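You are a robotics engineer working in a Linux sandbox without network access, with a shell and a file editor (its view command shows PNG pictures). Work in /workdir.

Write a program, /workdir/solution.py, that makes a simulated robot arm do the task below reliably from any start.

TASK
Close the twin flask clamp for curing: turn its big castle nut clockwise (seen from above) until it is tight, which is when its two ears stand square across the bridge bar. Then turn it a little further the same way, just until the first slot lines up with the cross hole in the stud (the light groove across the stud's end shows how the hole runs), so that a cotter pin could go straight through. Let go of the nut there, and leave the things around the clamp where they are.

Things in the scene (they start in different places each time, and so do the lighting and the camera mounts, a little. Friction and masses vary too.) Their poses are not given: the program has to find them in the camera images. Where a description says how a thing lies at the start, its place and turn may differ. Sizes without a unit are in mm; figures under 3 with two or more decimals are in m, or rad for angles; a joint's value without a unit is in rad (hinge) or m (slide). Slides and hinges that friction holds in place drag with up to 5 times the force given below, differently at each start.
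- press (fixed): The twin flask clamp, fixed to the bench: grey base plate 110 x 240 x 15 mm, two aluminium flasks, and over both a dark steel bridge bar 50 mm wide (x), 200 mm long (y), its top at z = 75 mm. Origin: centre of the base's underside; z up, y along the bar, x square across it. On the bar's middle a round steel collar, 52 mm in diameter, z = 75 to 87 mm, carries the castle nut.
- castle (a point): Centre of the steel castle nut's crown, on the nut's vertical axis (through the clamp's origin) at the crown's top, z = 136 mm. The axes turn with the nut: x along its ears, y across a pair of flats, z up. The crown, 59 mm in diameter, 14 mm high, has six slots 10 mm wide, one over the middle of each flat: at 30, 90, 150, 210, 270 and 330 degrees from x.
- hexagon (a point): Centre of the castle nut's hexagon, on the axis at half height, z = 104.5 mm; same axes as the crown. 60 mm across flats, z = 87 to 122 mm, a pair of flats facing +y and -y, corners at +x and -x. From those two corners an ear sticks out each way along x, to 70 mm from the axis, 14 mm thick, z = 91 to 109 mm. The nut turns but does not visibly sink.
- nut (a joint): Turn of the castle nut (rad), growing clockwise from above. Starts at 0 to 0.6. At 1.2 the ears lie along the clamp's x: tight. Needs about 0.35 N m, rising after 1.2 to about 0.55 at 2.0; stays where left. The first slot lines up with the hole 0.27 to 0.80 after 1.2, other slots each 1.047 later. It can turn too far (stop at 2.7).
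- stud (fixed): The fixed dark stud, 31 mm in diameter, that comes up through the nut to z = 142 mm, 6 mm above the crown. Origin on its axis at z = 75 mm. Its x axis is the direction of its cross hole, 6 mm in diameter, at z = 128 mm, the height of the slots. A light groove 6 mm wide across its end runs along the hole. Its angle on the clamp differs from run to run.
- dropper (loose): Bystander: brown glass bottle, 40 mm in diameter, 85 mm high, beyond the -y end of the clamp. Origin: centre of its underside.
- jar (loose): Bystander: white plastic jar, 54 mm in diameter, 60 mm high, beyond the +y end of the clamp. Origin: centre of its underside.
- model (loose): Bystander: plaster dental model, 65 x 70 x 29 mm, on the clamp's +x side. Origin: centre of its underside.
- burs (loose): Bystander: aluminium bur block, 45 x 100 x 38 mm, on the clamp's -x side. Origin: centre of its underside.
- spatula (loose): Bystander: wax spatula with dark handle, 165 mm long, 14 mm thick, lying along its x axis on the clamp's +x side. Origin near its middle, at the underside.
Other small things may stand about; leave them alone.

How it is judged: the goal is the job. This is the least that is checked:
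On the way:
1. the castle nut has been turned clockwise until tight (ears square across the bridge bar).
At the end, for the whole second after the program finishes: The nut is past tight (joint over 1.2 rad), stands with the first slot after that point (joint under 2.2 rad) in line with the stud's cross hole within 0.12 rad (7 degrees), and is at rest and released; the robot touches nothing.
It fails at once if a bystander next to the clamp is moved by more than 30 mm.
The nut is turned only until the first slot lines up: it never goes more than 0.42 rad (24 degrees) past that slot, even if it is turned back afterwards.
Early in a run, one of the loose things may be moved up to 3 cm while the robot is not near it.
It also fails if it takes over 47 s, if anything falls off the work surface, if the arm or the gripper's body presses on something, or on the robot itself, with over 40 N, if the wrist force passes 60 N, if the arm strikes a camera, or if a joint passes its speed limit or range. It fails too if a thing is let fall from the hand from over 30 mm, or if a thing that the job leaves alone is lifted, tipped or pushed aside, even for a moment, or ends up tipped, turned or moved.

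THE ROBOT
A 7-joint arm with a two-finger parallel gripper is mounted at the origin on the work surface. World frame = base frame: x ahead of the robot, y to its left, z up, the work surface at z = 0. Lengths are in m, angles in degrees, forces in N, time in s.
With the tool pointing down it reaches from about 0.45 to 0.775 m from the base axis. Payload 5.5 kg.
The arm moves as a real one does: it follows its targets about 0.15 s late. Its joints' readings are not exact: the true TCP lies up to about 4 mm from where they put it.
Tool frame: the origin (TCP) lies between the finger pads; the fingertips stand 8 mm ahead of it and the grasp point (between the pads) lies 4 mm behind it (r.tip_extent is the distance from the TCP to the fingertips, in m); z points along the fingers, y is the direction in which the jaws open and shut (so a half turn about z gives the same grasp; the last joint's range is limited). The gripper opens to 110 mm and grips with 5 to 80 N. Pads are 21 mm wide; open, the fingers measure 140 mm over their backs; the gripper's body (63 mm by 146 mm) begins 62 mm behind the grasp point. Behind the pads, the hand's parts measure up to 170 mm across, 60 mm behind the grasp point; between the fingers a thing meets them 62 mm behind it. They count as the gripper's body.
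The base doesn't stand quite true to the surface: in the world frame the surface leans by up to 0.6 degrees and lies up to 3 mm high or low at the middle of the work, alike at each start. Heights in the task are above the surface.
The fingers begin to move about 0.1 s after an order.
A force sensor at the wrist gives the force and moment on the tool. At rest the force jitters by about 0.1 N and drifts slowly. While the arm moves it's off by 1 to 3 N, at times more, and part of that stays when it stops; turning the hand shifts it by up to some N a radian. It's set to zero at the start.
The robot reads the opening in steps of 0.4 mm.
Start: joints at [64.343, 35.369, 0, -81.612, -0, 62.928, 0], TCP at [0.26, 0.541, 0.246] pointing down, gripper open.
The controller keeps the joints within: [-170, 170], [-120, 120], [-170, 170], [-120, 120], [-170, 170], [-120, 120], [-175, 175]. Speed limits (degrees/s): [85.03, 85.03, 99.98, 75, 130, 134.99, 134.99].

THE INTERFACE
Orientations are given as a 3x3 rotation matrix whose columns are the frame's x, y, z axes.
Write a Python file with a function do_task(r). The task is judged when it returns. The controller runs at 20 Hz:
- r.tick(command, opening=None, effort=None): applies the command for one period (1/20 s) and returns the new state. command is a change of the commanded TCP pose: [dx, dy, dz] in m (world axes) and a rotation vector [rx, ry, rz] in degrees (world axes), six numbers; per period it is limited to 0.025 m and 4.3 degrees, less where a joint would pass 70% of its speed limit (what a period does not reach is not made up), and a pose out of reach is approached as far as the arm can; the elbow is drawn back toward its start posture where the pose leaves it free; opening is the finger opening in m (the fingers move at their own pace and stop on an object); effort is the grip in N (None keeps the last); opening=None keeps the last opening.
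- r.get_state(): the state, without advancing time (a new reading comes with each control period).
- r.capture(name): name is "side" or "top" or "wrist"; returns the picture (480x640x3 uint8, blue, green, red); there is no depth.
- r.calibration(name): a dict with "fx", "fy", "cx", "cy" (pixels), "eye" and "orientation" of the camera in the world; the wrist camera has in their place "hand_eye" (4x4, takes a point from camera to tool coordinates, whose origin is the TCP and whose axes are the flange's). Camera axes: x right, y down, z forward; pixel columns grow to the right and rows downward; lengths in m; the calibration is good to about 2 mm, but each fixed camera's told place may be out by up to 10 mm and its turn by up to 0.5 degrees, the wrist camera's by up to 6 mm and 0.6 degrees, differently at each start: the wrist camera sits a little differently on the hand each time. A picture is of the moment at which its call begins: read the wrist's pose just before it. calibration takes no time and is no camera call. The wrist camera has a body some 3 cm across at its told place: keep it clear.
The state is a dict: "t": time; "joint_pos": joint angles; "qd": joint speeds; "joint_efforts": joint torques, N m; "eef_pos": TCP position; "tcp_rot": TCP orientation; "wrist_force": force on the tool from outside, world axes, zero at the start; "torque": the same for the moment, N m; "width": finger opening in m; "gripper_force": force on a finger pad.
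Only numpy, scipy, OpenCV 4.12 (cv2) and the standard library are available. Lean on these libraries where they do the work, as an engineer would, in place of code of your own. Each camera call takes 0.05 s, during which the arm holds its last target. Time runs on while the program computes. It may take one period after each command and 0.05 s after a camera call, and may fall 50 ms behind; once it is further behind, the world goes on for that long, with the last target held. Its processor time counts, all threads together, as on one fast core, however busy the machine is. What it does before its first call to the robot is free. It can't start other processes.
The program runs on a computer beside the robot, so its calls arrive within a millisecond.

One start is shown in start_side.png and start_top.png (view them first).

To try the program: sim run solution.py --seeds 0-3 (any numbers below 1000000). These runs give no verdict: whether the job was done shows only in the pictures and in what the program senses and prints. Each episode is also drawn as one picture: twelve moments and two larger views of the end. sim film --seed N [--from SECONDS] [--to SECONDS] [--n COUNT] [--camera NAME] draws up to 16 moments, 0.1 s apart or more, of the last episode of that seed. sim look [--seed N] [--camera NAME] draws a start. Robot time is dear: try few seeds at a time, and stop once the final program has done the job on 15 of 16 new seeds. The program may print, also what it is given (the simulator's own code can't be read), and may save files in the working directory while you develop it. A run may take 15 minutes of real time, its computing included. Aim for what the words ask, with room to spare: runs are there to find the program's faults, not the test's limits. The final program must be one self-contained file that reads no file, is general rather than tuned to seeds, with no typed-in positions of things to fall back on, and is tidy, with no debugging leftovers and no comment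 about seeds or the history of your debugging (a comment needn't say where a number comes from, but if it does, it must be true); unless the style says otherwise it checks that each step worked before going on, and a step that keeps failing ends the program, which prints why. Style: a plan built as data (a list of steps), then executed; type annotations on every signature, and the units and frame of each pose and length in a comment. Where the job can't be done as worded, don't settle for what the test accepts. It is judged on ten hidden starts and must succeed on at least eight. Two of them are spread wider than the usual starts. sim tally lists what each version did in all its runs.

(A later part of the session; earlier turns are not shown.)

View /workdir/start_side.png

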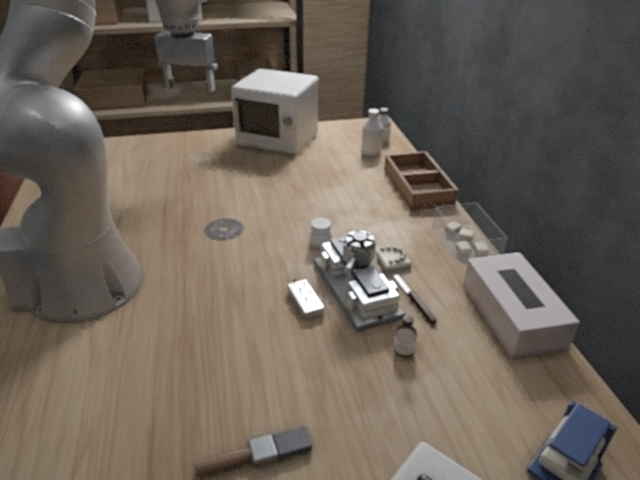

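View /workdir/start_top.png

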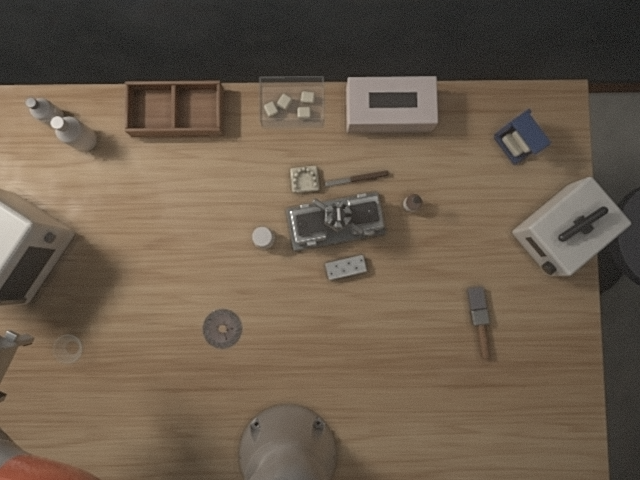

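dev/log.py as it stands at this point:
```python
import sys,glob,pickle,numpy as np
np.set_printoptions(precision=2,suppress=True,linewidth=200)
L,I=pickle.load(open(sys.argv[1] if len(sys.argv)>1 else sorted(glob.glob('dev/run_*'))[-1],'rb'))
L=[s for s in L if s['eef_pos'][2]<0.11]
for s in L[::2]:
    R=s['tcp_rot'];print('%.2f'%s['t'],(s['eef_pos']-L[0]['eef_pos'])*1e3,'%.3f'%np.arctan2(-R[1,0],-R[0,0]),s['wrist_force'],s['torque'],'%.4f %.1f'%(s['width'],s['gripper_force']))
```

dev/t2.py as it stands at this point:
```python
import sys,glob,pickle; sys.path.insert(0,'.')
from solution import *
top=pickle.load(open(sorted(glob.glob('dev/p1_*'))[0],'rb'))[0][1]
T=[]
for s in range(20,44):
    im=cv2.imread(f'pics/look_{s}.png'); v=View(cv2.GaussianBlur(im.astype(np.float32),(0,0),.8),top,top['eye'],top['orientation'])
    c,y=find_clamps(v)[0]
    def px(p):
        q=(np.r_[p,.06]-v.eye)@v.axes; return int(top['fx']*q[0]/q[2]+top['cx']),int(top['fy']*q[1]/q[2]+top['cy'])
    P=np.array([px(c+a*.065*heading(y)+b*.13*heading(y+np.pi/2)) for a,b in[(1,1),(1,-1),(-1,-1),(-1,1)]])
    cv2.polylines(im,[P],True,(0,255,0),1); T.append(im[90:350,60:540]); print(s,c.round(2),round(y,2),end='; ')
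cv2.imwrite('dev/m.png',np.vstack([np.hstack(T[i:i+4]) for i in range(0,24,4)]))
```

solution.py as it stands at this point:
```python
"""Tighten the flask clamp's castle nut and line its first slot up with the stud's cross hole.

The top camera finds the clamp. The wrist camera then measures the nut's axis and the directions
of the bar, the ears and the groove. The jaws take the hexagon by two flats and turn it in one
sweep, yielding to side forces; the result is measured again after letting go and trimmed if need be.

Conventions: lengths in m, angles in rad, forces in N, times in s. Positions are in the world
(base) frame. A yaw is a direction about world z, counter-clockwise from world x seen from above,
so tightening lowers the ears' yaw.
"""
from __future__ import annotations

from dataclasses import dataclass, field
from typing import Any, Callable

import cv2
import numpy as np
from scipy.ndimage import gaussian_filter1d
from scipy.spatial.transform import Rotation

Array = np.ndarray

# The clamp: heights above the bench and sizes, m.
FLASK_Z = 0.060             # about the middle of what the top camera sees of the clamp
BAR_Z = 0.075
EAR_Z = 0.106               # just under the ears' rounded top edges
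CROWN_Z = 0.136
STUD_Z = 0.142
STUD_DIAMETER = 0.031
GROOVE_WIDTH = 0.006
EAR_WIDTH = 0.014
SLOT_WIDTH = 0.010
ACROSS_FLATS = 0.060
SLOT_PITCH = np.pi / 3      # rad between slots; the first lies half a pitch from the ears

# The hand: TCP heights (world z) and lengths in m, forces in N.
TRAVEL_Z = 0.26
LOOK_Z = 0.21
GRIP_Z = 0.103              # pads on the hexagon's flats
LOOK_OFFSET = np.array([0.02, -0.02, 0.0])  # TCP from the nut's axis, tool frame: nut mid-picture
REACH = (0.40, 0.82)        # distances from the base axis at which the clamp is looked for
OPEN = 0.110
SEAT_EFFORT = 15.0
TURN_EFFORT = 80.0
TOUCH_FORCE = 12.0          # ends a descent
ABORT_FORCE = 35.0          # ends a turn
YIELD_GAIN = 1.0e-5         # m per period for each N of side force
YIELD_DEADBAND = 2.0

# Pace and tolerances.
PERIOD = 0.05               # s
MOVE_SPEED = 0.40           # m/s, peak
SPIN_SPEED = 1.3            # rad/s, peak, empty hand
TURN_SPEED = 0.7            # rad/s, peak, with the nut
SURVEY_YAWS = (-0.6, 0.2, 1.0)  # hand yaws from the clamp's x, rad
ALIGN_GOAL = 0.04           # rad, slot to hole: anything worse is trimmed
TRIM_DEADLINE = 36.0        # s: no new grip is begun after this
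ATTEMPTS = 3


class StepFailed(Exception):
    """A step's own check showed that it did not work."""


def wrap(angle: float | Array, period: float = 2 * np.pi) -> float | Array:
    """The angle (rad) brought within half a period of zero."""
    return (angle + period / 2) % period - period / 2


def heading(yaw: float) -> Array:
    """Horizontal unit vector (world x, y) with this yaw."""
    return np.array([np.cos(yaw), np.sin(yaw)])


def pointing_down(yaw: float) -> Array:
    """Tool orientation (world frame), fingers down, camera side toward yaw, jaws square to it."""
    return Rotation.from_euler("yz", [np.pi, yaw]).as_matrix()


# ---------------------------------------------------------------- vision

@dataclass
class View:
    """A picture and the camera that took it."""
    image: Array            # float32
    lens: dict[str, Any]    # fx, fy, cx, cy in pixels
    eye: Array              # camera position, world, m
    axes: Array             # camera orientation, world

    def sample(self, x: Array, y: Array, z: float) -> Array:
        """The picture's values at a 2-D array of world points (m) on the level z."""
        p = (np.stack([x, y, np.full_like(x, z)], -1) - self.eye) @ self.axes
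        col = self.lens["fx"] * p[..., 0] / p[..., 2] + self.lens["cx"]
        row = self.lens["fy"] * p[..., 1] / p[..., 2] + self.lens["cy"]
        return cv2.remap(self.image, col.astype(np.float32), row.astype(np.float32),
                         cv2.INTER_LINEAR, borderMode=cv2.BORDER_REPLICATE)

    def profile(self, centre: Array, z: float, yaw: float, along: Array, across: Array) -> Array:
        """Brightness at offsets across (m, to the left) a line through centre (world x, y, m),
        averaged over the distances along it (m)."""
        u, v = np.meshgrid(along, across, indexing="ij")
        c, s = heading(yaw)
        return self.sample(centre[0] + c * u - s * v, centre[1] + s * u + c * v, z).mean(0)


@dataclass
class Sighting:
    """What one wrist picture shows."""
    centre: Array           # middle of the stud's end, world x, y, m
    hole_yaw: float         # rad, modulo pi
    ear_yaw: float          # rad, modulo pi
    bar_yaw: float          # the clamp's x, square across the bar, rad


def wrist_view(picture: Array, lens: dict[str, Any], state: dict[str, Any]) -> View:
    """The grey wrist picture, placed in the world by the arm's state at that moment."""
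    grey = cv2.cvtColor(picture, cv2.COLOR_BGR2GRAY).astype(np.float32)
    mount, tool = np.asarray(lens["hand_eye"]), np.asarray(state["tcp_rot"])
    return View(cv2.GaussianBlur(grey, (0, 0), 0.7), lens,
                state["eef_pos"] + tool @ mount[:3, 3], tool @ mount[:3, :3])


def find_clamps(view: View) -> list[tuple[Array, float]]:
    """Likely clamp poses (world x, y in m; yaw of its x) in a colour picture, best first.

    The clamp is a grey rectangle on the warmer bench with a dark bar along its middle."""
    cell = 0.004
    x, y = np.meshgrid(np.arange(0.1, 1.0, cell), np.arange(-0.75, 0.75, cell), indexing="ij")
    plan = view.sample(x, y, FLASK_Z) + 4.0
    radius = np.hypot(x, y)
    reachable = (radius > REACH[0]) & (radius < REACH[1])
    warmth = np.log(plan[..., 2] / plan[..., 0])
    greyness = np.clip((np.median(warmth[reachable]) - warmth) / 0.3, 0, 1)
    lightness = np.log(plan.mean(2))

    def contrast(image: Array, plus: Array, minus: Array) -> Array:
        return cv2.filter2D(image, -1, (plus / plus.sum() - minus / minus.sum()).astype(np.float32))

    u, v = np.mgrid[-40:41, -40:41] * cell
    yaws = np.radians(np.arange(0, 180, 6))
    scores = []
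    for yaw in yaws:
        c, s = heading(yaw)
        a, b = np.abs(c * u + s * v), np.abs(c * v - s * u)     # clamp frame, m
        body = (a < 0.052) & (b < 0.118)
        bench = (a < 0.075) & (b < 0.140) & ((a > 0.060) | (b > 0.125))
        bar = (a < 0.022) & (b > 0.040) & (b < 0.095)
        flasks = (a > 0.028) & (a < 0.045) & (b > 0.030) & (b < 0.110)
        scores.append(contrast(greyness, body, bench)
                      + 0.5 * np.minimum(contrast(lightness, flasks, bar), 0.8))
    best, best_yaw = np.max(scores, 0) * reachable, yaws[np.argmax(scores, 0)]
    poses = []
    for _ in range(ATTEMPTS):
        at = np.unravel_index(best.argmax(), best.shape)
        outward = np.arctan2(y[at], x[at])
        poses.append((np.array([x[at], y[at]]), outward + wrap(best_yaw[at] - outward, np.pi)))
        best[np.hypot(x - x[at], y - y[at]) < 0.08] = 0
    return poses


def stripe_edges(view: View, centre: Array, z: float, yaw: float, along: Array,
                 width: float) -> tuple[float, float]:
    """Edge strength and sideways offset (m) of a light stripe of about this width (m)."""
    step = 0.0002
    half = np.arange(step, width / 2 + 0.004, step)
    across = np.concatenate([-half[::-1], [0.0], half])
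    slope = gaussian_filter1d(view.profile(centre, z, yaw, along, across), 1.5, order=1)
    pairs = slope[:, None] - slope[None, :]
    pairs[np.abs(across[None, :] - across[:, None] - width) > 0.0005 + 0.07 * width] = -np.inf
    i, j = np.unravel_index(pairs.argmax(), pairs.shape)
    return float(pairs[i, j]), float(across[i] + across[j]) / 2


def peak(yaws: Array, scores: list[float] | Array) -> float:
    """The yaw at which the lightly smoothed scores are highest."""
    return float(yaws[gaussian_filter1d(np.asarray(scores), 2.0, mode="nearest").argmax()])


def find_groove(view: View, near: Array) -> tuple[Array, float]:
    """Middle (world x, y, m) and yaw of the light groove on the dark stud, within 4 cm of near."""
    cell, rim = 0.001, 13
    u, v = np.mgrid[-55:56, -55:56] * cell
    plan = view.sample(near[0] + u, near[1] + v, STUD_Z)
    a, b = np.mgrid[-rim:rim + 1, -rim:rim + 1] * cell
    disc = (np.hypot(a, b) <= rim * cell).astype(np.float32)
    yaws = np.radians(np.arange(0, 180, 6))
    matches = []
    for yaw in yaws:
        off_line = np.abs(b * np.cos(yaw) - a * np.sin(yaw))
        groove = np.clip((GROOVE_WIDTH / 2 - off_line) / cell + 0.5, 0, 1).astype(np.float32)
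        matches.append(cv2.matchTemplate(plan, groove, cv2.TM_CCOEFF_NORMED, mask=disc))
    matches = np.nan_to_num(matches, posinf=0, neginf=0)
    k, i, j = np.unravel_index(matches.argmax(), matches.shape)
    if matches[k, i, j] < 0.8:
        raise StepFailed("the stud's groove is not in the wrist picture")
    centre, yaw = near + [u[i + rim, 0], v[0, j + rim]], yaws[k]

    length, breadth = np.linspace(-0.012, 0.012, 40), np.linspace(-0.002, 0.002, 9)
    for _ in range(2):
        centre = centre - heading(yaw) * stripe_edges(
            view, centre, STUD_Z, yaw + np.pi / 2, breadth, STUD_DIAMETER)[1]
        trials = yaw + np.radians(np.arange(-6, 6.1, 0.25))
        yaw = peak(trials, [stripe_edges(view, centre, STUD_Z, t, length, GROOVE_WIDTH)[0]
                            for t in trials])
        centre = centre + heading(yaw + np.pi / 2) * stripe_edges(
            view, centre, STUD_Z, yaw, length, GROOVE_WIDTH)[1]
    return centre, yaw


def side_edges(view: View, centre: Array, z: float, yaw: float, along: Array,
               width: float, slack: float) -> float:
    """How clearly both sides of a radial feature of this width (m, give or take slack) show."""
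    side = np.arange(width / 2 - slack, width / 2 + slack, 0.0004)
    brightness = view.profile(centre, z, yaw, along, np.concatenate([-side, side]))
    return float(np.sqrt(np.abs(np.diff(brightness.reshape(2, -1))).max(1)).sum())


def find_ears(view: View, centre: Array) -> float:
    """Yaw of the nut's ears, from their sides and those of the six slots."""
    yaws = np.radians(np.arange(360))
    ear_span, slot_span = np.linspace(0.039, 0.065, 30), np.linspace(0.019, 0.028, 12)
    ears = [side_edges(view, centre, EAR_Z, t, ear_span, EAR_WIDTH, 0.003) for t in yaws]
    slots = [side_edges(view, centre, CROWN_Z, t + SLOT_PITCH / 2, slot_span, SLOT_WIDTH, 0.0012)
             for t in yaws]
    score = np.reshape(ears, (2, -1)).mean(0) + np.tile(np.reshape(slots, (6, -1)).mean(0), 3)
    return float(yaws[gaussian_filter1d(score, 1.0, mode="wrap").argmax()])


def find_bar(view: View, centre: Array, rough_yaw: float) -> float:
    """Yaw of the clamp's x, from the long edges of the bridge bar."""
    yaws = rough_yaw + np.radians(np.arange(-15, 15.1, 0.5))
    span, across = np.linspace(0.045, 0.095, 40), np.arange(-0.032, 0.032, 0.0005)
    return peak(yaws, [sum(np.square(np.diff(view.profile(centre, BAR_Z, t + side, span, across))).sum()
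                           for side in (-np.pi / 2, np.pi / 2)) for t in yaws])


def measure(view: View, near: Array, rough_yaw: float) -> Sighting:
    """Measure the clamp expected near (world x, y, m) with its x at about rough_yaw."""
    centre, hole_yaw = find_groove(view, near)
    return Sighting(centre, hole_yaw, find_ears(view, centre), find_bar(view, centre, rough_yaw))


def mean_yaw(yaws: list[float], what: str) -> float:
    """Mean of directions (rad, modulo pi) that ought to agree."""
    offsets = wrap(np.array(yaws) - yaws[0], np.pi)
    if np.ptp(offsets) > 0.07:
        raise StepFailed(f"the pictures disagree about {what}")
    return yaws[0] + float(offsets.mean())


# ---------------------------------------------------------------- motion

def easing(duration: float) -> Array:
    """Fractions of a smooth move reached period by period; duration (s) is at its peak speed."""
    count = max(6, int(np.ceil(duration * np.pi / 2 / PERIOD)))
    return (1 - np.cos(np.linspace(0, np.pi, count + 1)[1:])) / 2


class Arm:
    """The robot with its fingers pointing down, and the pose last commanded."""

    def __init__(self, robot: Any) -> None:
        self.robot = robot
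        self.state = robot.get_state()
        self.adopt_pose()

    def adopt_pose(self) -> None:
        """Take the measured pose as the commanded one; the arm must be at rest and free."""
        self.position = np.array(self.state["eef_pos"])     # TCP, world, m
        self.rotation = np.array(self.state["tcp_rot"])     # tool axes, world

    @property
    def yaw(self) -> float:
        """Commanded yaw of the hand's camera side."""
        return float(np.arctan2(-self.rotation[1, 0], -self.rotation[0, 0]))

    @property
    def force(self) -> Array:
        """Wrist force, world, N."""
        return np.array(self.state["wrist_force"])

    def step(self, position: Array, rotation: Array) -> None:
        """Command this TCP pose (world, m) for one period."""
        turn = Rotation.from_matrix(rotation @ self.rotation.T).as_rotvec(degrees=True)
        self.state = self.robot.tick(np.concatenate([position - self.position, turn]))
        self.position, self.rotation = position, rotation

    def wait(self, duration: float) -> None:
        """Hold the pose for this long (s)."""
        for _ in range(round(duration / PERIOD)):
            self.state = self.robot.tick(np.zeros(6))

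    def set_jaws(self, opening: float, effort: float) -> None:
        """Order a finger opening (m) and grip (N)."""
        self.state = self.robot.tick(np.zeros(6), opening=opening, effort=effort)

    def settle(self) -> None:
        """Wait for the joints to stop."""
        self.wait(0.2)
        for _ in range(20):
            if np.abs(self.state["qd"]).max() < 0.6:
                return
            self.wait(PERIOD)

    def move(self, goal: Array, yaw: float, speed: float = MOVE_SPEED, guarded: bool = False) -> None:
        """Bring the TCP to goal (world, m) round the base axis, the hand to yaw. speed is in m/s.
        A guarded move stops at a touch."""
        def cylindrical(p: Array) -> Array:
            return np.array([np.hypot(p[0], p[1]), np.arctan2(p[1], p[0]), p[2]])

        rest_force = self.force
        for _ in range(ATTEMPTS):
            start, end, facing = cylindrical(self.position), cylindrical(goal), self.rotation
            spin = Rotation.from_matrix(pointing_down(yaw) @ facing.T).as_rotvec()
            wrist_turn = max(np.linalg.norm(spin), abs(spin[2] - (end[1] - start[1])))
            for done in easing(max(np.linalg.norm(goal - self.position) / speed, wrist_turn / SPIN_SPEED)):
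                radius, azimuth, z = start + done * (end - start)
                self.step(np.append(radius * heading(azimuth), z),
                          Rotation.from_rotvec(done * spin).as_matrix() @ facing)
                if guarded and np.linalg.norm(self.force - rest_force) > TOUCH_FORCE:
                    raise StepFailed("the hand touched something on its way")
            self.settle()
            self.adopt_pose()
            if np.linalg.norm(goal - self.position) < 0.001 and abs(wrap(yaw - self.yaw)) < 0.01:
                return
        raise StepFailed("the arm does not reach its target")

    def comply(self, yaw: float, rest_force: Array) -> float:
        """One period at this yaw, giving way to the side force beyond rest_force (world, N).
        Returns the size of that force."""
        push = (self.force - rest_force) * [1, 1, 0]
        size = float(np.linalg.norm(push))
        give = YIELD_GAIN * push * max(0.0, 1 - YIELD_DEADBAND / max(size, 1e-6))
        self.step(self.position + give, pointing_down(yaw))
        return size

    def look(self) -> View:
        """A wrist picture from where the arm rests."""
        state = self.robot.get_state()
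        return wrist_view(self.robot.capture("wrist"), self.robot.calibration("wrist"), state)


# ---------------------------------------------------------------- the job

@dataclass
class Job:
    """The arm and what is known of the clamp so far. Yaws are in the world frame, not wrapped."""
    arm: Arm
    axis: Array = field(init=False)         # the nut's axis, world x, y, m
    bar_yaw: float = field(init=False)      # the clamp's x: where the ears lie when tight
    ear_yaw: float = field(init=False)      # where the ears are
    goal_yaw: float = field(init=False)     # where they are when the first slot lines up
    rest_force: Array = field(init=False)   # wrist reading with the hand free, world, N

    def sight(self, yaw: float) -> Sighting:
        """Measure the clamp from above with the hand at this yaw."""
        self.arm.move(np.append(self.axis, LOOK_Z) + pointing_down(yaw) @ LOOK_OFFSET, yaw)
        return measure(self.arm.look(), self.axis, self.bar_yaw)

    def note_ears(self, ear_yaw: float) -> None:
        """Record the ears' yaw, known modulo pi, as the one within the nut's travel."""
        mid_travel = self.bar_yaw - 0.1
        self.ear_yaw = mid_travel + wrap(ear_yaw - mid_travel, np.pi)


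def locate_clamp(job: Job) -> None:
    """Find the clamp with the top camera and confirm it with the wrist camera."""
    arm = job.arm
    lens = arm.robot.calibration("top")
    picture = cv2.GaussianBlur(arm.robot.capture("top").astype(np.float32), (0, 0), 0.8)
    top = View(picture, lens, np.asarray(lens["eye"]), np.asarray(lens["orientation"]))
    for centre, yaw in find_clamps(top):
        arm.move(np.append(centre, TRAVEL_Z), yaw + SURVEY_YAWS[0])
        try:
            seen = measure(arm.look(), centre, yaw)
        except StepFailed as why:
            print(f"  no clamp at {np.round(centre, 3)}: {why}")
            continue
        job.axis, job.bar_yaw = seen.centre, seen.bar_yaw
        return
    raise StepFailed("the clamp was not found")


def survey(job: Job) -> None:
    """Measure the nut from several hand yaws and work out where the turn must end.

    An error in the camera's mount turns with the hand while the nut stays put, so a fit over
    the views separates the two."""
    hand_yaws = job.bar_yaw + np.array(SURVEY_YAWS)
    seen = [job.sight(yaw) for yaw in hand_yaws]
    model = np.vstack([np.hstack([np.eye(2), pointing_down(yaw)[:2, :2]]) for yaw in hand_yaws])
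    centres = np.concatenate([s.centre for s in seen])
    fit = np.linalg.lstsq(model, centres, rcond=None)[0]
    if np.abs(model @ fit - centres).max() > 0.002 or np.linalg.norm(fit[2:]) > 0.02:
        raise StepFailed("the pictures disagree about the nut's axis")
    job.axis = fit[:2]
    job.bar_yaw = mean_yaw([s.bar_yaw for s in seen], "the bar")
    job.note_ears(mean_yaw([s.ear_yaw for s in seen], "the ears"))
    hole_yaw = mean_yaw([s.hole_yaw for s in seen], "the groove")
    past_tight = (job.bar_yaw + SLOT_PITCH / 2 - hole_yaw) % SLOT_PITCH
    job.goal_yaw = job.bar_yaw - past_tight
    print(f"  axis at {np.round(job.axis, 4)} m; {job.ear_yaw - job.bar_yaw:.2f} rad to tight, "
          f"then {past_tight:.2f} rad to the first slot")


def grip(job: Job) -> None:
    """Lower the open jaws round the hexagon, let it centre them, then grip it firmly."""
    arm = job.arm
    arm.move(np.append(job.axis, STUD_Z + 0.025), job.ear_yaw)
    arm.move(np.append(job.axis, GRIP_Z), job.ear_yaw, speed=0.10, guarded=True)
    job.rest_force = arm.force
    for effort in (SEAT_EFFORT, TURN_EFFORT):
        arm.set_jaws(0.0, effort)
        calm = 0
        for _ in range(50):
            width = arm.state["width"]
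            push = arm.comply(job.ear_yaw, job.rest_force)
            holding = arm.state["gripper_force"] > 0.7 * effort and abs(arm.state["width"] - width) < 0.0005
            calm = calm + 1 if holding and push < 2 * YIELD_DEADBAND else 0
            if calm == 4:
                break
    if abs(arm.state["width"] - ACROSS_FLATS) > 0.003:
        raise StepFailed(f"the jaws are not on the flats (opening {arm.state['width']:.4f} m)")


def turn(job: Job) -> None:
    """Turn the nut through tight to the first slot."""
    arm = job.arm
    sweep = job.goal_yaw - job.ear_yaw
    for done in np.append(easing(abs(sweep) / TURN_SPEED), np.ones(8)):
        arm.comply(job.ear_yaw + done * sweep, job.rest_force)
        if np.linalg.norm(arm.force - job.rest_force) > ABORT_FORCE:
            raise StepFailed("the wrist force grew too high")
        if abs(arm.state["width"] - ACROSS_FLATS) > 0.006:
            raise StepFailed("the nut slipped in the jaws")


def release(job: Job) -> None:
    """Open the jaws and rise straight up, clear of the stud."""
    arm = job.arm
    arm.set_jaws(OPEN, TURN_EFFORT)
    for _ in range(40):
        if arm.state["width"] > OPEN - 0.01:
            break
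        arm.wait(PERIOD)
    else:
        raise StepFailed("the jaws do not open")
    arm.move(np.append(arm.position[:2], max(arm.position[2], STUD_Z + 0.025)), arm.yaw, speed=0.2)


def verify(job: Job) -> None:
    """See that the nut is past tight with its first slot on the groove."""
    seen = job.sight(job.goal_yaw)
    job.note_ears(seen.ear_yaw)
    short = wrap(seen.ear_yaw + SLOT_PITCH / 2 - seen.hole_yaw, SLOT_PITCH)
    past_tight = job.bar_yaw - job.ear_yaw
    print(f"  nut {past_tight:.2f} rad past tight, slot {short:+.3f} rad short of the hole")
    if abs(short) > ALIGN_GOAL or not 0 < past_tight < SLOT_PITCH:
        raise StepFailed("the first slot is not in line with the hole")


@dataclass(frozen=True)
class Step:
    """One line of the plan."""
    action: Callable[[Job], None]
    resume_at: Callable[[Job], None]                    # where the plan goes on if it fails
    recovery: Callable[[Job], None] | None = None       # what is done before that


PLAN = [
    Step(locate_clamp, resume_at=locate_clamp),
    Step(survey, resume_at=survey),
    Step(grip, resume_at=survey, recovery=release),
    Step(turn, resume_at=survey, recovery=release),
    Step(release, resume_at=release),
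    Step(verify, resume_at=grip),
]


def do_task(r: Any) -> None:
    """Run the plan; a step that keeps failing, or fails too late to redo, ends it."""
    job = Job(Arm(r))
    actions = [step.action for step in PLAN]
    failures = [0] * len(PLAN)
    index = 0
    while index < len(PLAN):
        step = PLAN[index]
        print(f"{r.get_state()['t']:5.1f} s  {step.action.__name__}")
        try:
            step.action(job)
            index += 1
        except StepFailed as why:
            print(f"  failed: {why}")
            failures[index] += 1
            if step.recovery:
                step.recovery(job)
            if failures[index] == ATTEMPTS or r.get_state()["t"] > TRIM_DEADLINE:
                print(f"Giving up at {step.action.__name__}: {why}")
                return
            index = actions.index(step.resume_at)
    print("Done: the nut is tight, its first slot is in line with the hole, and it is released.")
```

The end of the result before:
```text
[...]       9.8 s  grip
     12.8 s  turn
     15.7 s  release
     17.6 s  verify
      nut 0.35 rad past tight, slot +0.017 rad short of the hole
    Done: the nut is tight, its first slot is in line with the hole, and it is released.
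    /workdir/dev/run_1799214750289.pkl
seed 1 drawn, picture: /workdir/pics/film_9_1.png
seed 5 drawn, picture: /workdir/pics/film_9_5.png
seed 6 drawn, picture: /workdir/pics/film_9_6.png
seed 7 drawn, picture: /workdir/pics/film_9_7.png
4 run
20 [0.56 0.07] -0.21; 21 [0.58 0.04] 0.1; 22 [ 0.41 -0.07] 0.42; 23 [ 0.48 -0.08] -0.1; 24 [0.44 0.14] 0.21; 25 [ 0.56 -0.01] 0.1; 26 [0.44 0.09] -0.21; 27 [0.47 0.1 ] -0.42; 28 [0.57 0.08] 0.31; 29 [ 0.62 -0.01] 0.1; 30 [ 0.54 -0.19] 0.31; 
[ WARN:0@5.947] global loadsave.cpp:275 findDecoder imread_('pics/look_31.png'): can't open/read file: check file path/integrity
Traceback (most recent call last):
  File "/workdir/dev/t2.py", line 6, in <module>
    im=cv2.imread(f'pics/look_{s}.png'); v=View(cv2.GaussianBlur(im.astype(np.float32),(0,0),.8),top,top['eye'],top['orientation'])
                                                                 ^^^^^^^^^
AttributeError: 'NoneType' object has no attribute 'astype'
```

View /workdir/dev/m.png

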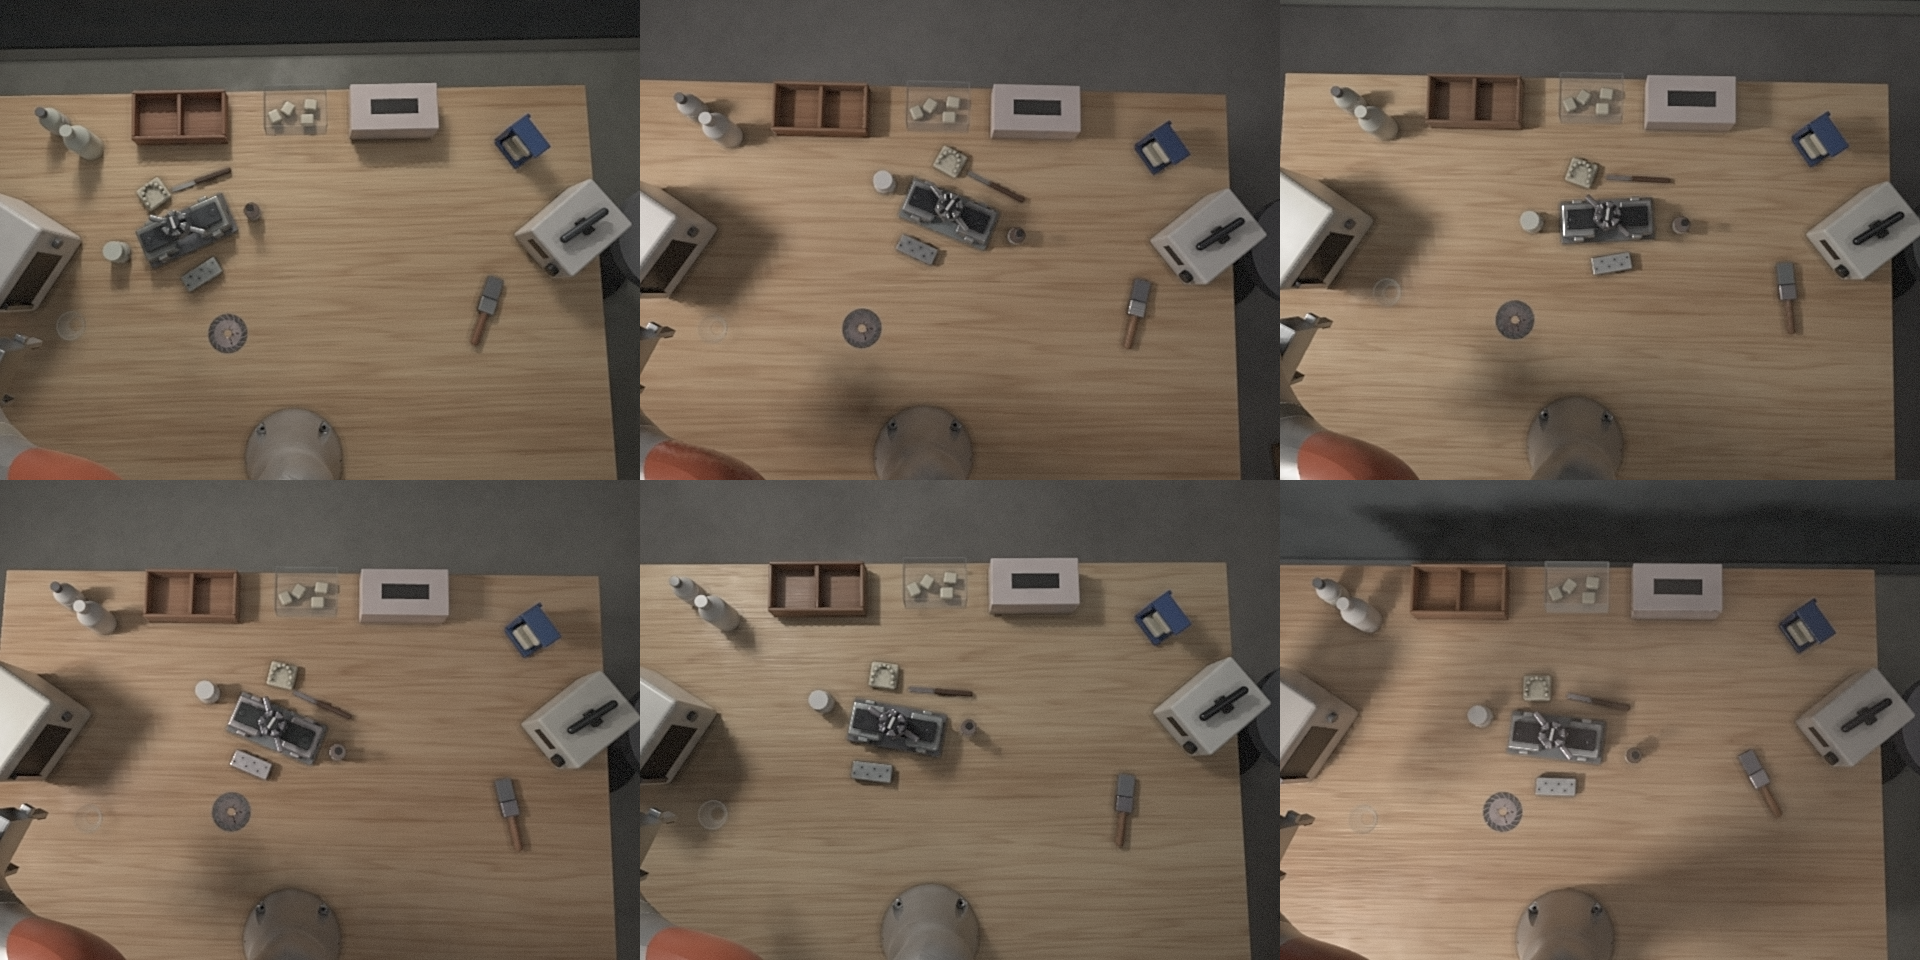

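```bash
cd /workdir; ls pics; sim look --seed 31 --camera top; sim tally; sed -i 's/range(20,44)/list(range(20,31))+[1]/; s/range(0,24,4)/range(0,12,4)/' dev/t2.py; python3 dev/t2.py
cat > dev/sum.py <<'E'
import sys,glob,pickle,numpy as np
np.set_printoptions(precision=2,suppress=True,linewidth=200)
for f in sorted(glob.glob('dev/run_*')):
    L,I=pickle.load(open(f,'rb')); G=[s for s in L if s['gripper_force']>60]
    if not G: continue
    T=np.array([s['torque'] for s in G]);J=np.array([s['joint_pos'] for s in L]);W=[s['width'] for s in G]
    print(f[-10:],'Tz %.2f Txy %.2f'%(T[:,2].max(),np.hypot(*T[:,:2].T).max()),'w %.4f %.4f'%(min(W),max(W)),'Jmax',np.abs(J).max(0).round())
E
echo; python3 dev/sum.py
```

View /workdir/dev/m.png

```text
film_4_1.png
film_4_2.png
film_4_3.png
film_5_0.png
film_9_1.png
film_9_5.png
film_9_6.png
film_9_7.png
look_1.png
look_10.png
look_11.png
look_12.png
look_13.png
look_14.png
look_15.png
look_16.png
look_17.png
look_18.png
look_19.png
look_2.png
look_20.png
look_21.png
look_22.png
look_23.png
look_24.png
look_25.png
look_26.png
look_27.png
look_28.png
look_29.png
look_3.png
look_30.png
look_4.png
look_5.png
look_6.png
look_7.png
look_8.png
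look_9.png
picture: /workdir/pics/look_31.png
version 1, dev/p0.py: 1 runs, on seeds 0; peak wrist force 0 N, highest fall 0 mm, largest shift of a thing to be left alone 0 mm
version 2, dev/p1.py: 3 runs, on seeds 1-3; peak wrist force 2 N, highest fall 0 mm, largest shift of a thing to be left alone 0 mm
version 3, dev/dbg.py: 5 runs, on seeds 0-1,5-7; peak wrist force 6 N, highest fall 0 mm, largest shift of a thing to be left alone 0 mm
The program as it stands hasn't run.
20 [0.56 0.07] -0.21; 21 [0.58 0.04] 0.1; 22 [ 0.41 -0.07] 0.42; 23 [ 0.48 -0.08] -0.1; 24 [0.44 0.14] 0.21; 25 [ 0.56 -0.01] 0.1; 26 [0.44 0.09] -0.21; 27 [0.47 0.1 ] -0.42; 28 [0.57 0.08] 0.31; 29 [ 0.62 -0.01] 0.1; 30 [ 0.54 -0.19] 0.31; 1 [0.57 0.27] 0.42; 
717325.pkl Tz 0.90 Txy 4.82 w 0.0597 0.0597 Jmax [ 64.  40.  25. 103.  13.  63.  47.]
750204.pkl Tz 1.16 Txy 4.59 w 0.0597 0.0597 Jmax [ 64.  40.  23. 103.  15.  63.  64.]
750289.pkl Tz 1.09 Txy 4.16 w 0.0597 0.0597 Jmax [ 64.  36.  23. 110.  11.  63.  58.]
750686.pkl Tz 1.06 Txy 4.42 w 0.0597 0.0597 Jmax [ 64.  38.  23. 108.  13.  63.  48.]
752561.pkl Tz 0.89 Txy 3.67 w 0.0597 0.0597 Jmax [64. 51. 15. 82. 11. 68. 54.]
```

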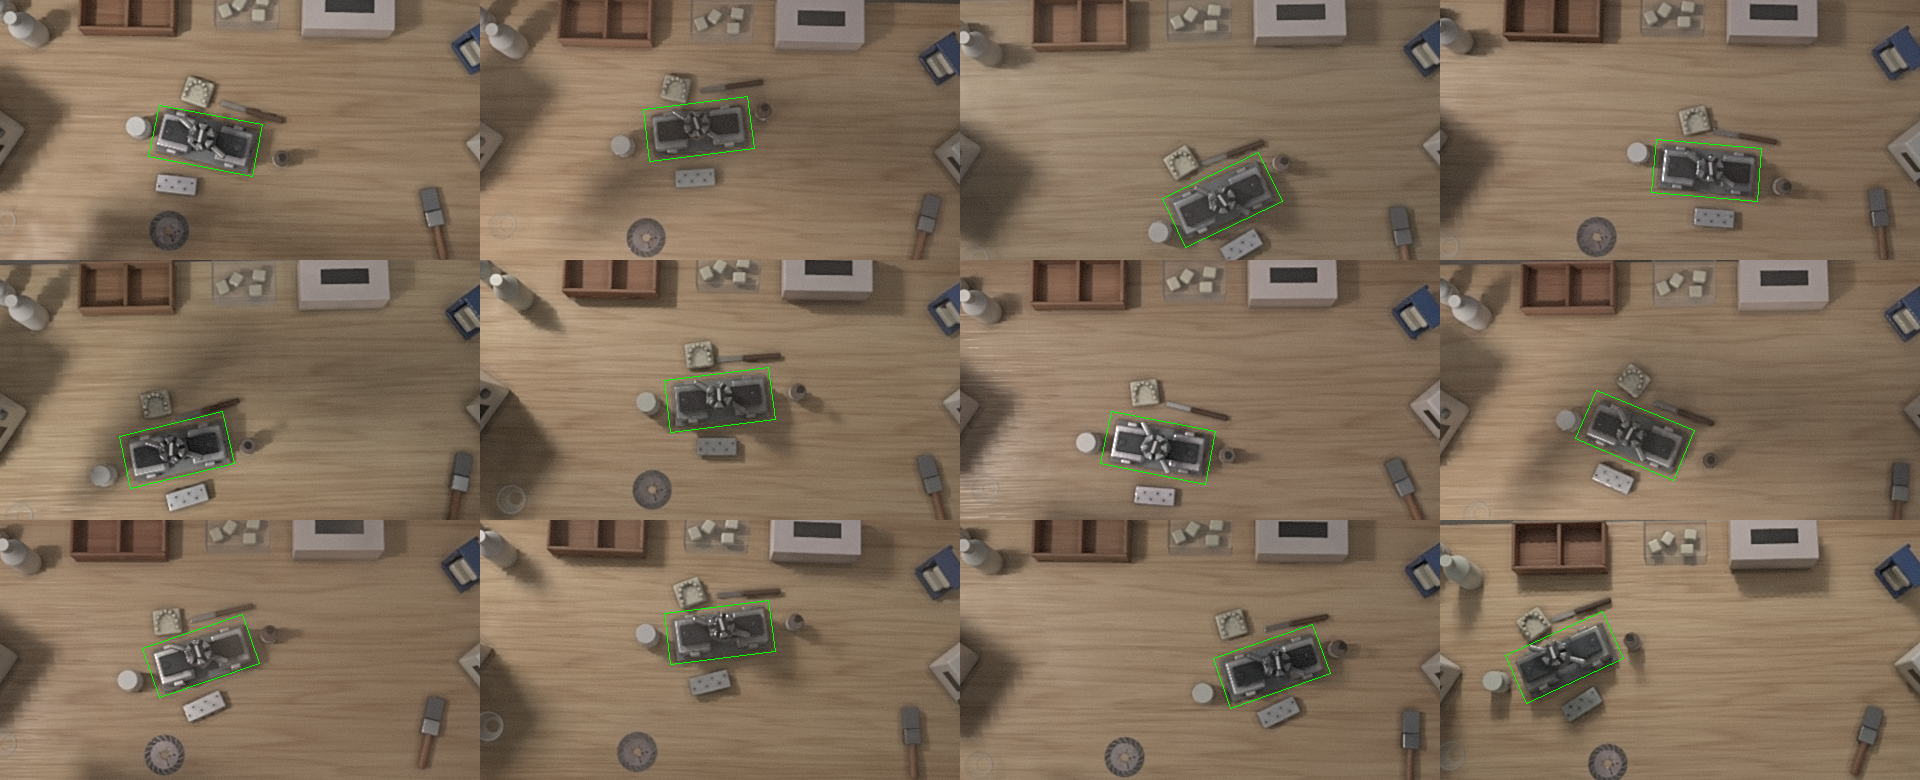

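```bash
cd /workdir; python3 - <<'E'
s=open('solution.py').read()
def rep(a,b):
    global s
    assert s.count(a)==1,a; s=s.replace(a,b)
rep('REACH = (0.40, 0.82) ','REACH = (0.37, 0.82) ')
rep('TRIM_DEADLINE = 36.0        # s: no new grip is begun after this','RETRY_DEADLINE = 28.0       # s: later than this, a second pass may not finish in time')
rep('TRIM_DEADLINE','RETRY_DEADLINE')
rep('Step(verify, resume_at=grip)','Step(verify, resume_at=survey)')
rep('''    """Mean of directions (rad, modulo pi) that ought to agree."""
    offsets = wrap(np.array(yaws) - yaws[0], np.pi)
    if np.ptp(offsets) > 0.07:
        raise StepFailed(f"the pictures disagree about {what}")
    return yaws[0] + float(offsets.mean())
''','''    """Mean of those directions (rad, modulo pi) that agree, which must be the majority."""
    offsets = wrap(np.subtract.outer(yaws, yaws), np.pi)
    agree = np.abs(offsets) < 0.05
    best = agree.sum(0).argmax()
    if agree[best].sum() <= len(yaws) / 2:
        raise StepFailed(f"the pictures disagree about {what}")
    return yaws[best] + float(offsets[agree[best], best].mean())
''')
rep('''    def note_ears(self, ear_yaw: float) -> None:
        """Record the ears' yaw, known modulo pi, as the one within the nut's travel."""
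        mid_travel = self.bar_yaw - 0.1
        self.ear_yaw = mid_travel + wrap(ear_yaw - mid_travel, np.pi)
''','''    def note_ears(self, ear_yaw: float) -> None:
        """Record the ears' yaw, known modulo pi, as the one within a quarter turn of tight."""
        self.ear_yaw = self.bar_yaw + wrap(ear_yaw - self.bar_yaw, np.pi)
''')
rep('YIELD_DEADBAND = 2.0\n','YIELD_DEADBAND = 2.0        # side force that is not yielded to\n')
open('solution.py','w').write(s)
E
cat > dev/t3.py <<'E'
import sys,glob,pickle; sys.path.insert(0,'.')
import solution as S
from solution import *
np.set_printoptions(precision=2,suppress=True,linewidth=200)
rng=np.random.default_rng(0)
om=cv2.matchTemplate; mx=[]
def mt(*a,**k):
    m=om(*a,**k); mx.append(np.nanmax(m)); return m
cv2.matchTemplate=mt
for f in sorted(glob.glob('dev/run_*')):
    L,I=pickle.load(open(f,'rb')); t=I[0]
    c,y=find_clamps(View(cv2.GaussianBlur(t[1].astype(np.float32),(0,0),.8),t[3],t[3]['eye'],t[3]['orientation']))[0]
    out=[];sc=[]
    for n,im,st,l in I[1:]:
        mx.clear(); m0=measure(wrist_view(im,l,st),c,y); sc.append(max(mx))
        for g,nz in((.4,4),(1.7,3)):
            im2=np.clip(im*g+rng.normal(0,nz,im.shape),0,255).astype(np.uint8)
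            m=measure(wrist_view(im2,l,st),c+rng.uniform(-.02,.02,2),y+rng.uniform(-.1,.1))
            out.append([np.linalg.norm(m.centre-m0.centre)*1e3,*np.abs(np.degrees(wrap(np.array([m.hole_yaw-m0.hole_yaw,m.ear_yaw-m0.ear_yaw,m.bar_yaw-m0.bar_yaw]),np.pi)))])
    print('match',min(sc).round(2),'worst change mm,hole,ear,bar',np.max(out,0))
E
python3 dev/t3.py
cat > dev/inj.py <<'E'

_sv=survey; _n=[0]
def survey2(job):
    _sv(job); _n[0]+=1
    if _n[0]==1: job.axis=job.axis+np.array([.003,-.003]); job.goal_yaw+=0.12; job.ear_yaw+=0.06
PLAN=[Step(survey2 if s.action is survey else s.action, survey2 if s.resume_at is survey else s.resume_at, s.recovery) for s in PLAN]
E
cat solution.py dev/inj.py dev/tail.py > dev/dbg_inj.py; sim run dev/dbg_inj.py --seeds 35; python3 dev/log.py | head -60; python3 dev/sum.py | tail -1
```

```text
match 0.99 worst change mm,hole,ear,bar [0.11 0.25 0.   0.42]
match 0.98 worst change mm,hole,ear,bar [0.12 0.   0.   0.22]
match 0.98 worst change mm,hole,ear,bar [0.15 0.25 1.   0.47]
match 0.99 worst change mm,hole,ear,bar [0.14 0.   0.   0.25]
match 0.99 worst change mm,hole,ear,bar [0.14 0.25 1.   0.47]
seed 35: ran (28.42 s, 1.72 s of it while the program computed)
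  peaks (forces smoothed over 0.04 s; joint_speed as a share of its limit): {'wrist_N': 36.53, 'joint_speed': 0.48}
  printed:
      0.0 s  locate_clamp
      3.3 s  survey2
      axis at [ 0.4169 -0.068 ] m; 0.72 rad to tight, then 0.32 rad to the first slot
      7.3 s  grip
     11.1 s  turn
     13.7 s  release
     14.8 s  verify
      nut 0.26 rad past tight, slot +0.057 rad short of the hole
      failed: the first slot is not in line with the hole
     15.8 s  survey2
      axis at [ 0.417 -0.068] m; -0.26 rad to tight, then 0.32 rad to the first slot
     20.3 s  grip
     24.3 s  turn
     25.0 s  release
     26.2 s  verify
      nut 0.31 rad past tight, slot +0.004 rad short of the hole
    Done: the nut is tight, its first slot is in line with the hole, and it is released.
    /workdir/dev/run_1799214906549.pkl
seed 35 drawn, picture: /workdir/pics/film_10_35.png
1 run
9.10 [0. 0. 0.] 1.177 [ 0.02  0.27 -0.37] [ 0.03  0.   -0.01] 0.1107 0.0
9.20 [-0.07  0.   -3.84] 1.176 [-0.24  0.06 -0.66] [ 0.   -0.01 -0.  ] 0.1107 0.0
9.30 [-0.06  0.01 -5.48] 1.176 [ 0.28  0.08 -0.23] [ 0.02 -0.01  0.01] 0.1107 0.0
9.40 [-0.05 -0.02 -6.01] 1.176 [-0.17  0.1  -0.  ] [ 0.01 -0.    0.  ] 0.1107 0.0
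9.50 [-0.04  0.01 -6.17] 1.176 [-0.12  0.11  0.11] [ 0.02  0.01 -0.01] 0.1107 0.0
9.60 [-0.03  0.02 -6.23] 1.177 [-0.04  0.15  0.02] [0.02 0.   0.01] 0.0844 0.0
9.70 [-2.12  0.84 -6.59] 1.177 [-26.6   16.53  21.05] [ 3.26  5.72 -0.46] 0.0637 15.2
9.80 [-2.58  1.06 -6.6 ] 1.177 [-26.11  15.01  20.84] [ 2.99  5.69 -0.41] 0.0626 15.1
9.90 [-2.97  1.24 -6.6 ] 1.177 [-26.6   14.13  20.85] [ 2.8   5.76 -0.37] 0.0619 15.1
10.00 [-3.28  1.38 -6.58] 1.177 [-23.    11.12  17.24] [ 2.22  5.1  -0.33] 0.0612 15.1
10.10 [-3.37  1.44 -6.55] 1.177 [-17.94   7.72  12.16] [ 1.6   4.23 -0.3 ] 0.0612 15.0
10.20 [-3.45  1.49 -6.51] 1.177 [-13.67   5.47   8.13] [ 1.18  3.43 -0.27] 0.0612 15.0
10.30 [-3.51  1.49 -6.49] 1.177 [-10.45   3.13   4.72] [ 0.75  2.86 -0.26] 0.0612 15.0
10.40 [-3.55  1.51 -6.47] 1.177 [-7.4   1.89  1.28] [ 0.53  2.42 -0.26] 0.0612 15.1
10.50 [-3.58  1.52 -6.45] 1.177 [-6.06  1.28  0.46] [ 0.39  2.09 -0.25] 0.0612 15.0
10.60 [-3.61  1.53 -6.44] 1.177 [-4.65  0.85 -1.33] [ 0.31  1.87 -0.25] 0.0612 15.1
10.70 [-3.62  1.52 -6.44] 1.177 [-3.69  0.39 -2.38] [ 0.26  1.72 -0.25] 0.0612 15.1
10.80 [-3.64  1.53 -6.44] 1.177 [-3.19  0.46 -1.73] [ 0.25  1.6  -0.26] 0.0612 15.1
10.90 [-3.69  1.54 -6.44] 1.176 [-1.53  0.86 -3.25] [ 0.52  1.94 -0.72] 0.0608 79.4
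11.00 [-3.69  1.52 -6.43] 1.176 [-1.57  0.5  -3.32] [ 0.44  1.91 -0.73] 0.0608 79.4
11.10 [-3.7   1.49 -6.44] 1.176 [-1.64 -0.3  -3.15] [ 0.3   1.93 -0.73] 0.0608 79.4
11.20 [-3.7   1.52 -6.43] 1.176 [-1.42 -0.02 -3.16] [ 0.33  1.93 -0.58] 0.0608 79.2
11.30 [-3.7   1.56 -6.44] 1.173 [-1.3  -0.23 -3.23] [0.21 1.98 0.95] 0.0604 77.8
11.40 [-3.71  1.57 -6.44] 1.162 [-1.64 -0.27 -2.49] [0.21 2.02 1.03] 0.0604 77.7
11.50 [-3.73  1.6  -6.44] 1.142 [-2.08 -0.38 -2.33] [0.3  2.09 1.03] 0.0604 77.7
11.60 [-3.77  1.62 -6.45] 1.112 [-3.12 -0.05 -1.63] [0.43 2.15 1.03] 0.0604 77.7
11.70 [-3.82  1.65 -6.45] 1.075 [-3.74  0.85 -0.78] [0.58 2.18 1.04] 0.0604 77.7
11.80 [-3.85  1.7  -6.46] 1.029 [-3.56  1.79 -0.75] [0.78 2.19 1.03] 0.0604 77.7
11.90 [-3.89  1.75 -6.46] 0.977 [-4.13  2.55 -0.72] [0.97 2.19 1.04] 0.0604 77.6
12.00 [-3.94  1.81 -6.47] 0.919 [-3.76  3.05 -0.72] [1.15 2.14 1.04] 0.0604 77.6
12.10 [-4.    1.89 -6.47] 0.856 [-4.8   4.2  -0.66] [1.35 2.09 1.03] 0.0604 77.6
12.20 [-4.05  1.96 -6.48] 0.790 [-4.91  4.5  -0.47] [1.49 2.01 1.05] 0.0604 77.6
12.30 [-4.09  2.05 -6.48] 0.722 [-4.7   5.96 -0.84] [1.61 1.88 1.03] 0.0604 77.6
12.40 [-4.13  2.14 -6.48] 0.654 [-4.47  6.01 -1.62] [1.7  1.77 1.04] 0.0604 77.6
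12.50 [-4.18  2.24 -6.49] 0.586 [-4.38  6.32 -2.25] [1.73 1.64 1.04] 0.0604 77.6
12.60 [-4.22  2.34 -6.49] 0.520 [-4.1   6.52 -3.39] [1.76 1.47 1.03] 0.0604 77.6
12.70 [-4.25  2.44 -6.5 ] 0.458 [-3.7   6.53 -4.26] [1.74 1.3  1.02] 0.0604 77.5
12.80 [-4.27  2.52 -6.49] 0.400 [-3.65  7.18 -4.72] [1.7  1.17 1.04] 0.0604 77.5
12.90 [-4.29  2.61 -6.5 ] 0.349 [-3.16  6.5  -6.07] [1.58 1.04 1.02] 0.0604 77.5
13.00 [-4.3   2.68 -6.5 ] 0.304 [-3.14  6.13 -7.35] [1.47 0.93 1.03] 0.0604 77.5
13.10 [-4.32  2.75 -6.5 ] 0.267 [-2.69  5.37 -8.34] [1.32 0.83 1.  ] 0.0604 77.5
13.20 [-4.32  2.79 -6.5 ] 0.239 [-2.46  5.12 -8.88] [1.18 0.76 1.01] 0.0604 77.5
13.30 [-4.33  2.84 -6.5 ] 0.220 [-1.97  4.17 -9.39] [1.03 0.69 1.01] 0.0604 77.5
13.40 [-4.31  2.84 -6.5 ] 0.211 [ -1.43   3.22 -10.87] [0.8  0.56 1.  ] 0.0604 77.5
13.50 [-4.32  2.85 -6.49] 0.207 [ -1.18   2.56 -11.01] [0.71 0.54 1.  ] 0.0604 77.5
13.60 [-4.32  2.84 -6.5 ] 0.206 [ -1.15   2.34 -11.04] [0.63 0.54 1.01] 0.0604 77.5
13.70 [-4.32  2.83 -6.49] 0.206 [ -1.1    2.09 -11.04] [0.6  0.52 1.01] 0.0604 77.5
13.80 [-4.33  2.83 -6.5 ] 0.205 [ -1.09   1.83 -11.19] [0.57 0.53 1.  ] 0.0604 77.5
13.90 [-3.91  2.59 -6.28] 0.204 [-0.68  0.15  0.1 ] [0.01 0.02 0.01] 0.0866 0.0
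14.00 [-3.92  2.6  -6.22] 0.204 [-0.77  0.17 -0.36] [ 0.02  0.03 -0.01] 0.1070 0.0
14.10 [-3.96  2.62 -4.58] 0.204 [-0.71 -0.11 -1.51] [ 0.02  0.03 -0.01] 0.1096 0.0
23.23 [-2.93  2.97  0.06] 0.145 [-0.95  0.2  -1.36] [ 0.02  0.04 -0.01] 0.1099 0.0
23.33 [-3.    2.98 -3.79] 0.145 [-0.82  0.36 -0.58] [0.03 0.02 0.01] 0.1099 0.0
23.43 [-3.    2.97 -5.42] 0.145 [-0.89  0.1  -0.21] [ 0.02  0.03 -0.  ] 0.1099 0.0
23.53 [-2.98  2.98 -5.95] 0.145 [-0.73  0.27 -0.02] [ 0.01  0.03 -0.01] 0.1099 0.0
23.63 [-2.97  2.96 -6.11] 0.145 [-0.8   0.44  0.24] [ 0.02  0.03 -0.  ] 0.1099 0.0
23.73 [-2.96  3.02 -6.17] 0.145 [-0.86  0.37  0.08] [ 0.04  0.05 -0.  ] 0.0841 0.0
23.83 [-2.94  2.94 -6.18] 0.145 [-0.61 -0.3   0.35] [0.1  0.03 0.01] 0.0601 15.0
23.93 [-2.95  2.89 -6.17] 0.145 [-0.85 -1.8   0.71] [-0.18  0.11 -0.02] 0.0601 15.0
24.03 [-2.95  2.88 -6.17] 0.145 [-1.02 -1.57  0.77] [-0.2   0.12 -0.04] 0.0601 15.0
906549.pkl Tz 1.07 Txy 2.51 w 0.0597 0.0608 Jmax [ 64.  35.  22. 119.  13.  63.  92.]
```

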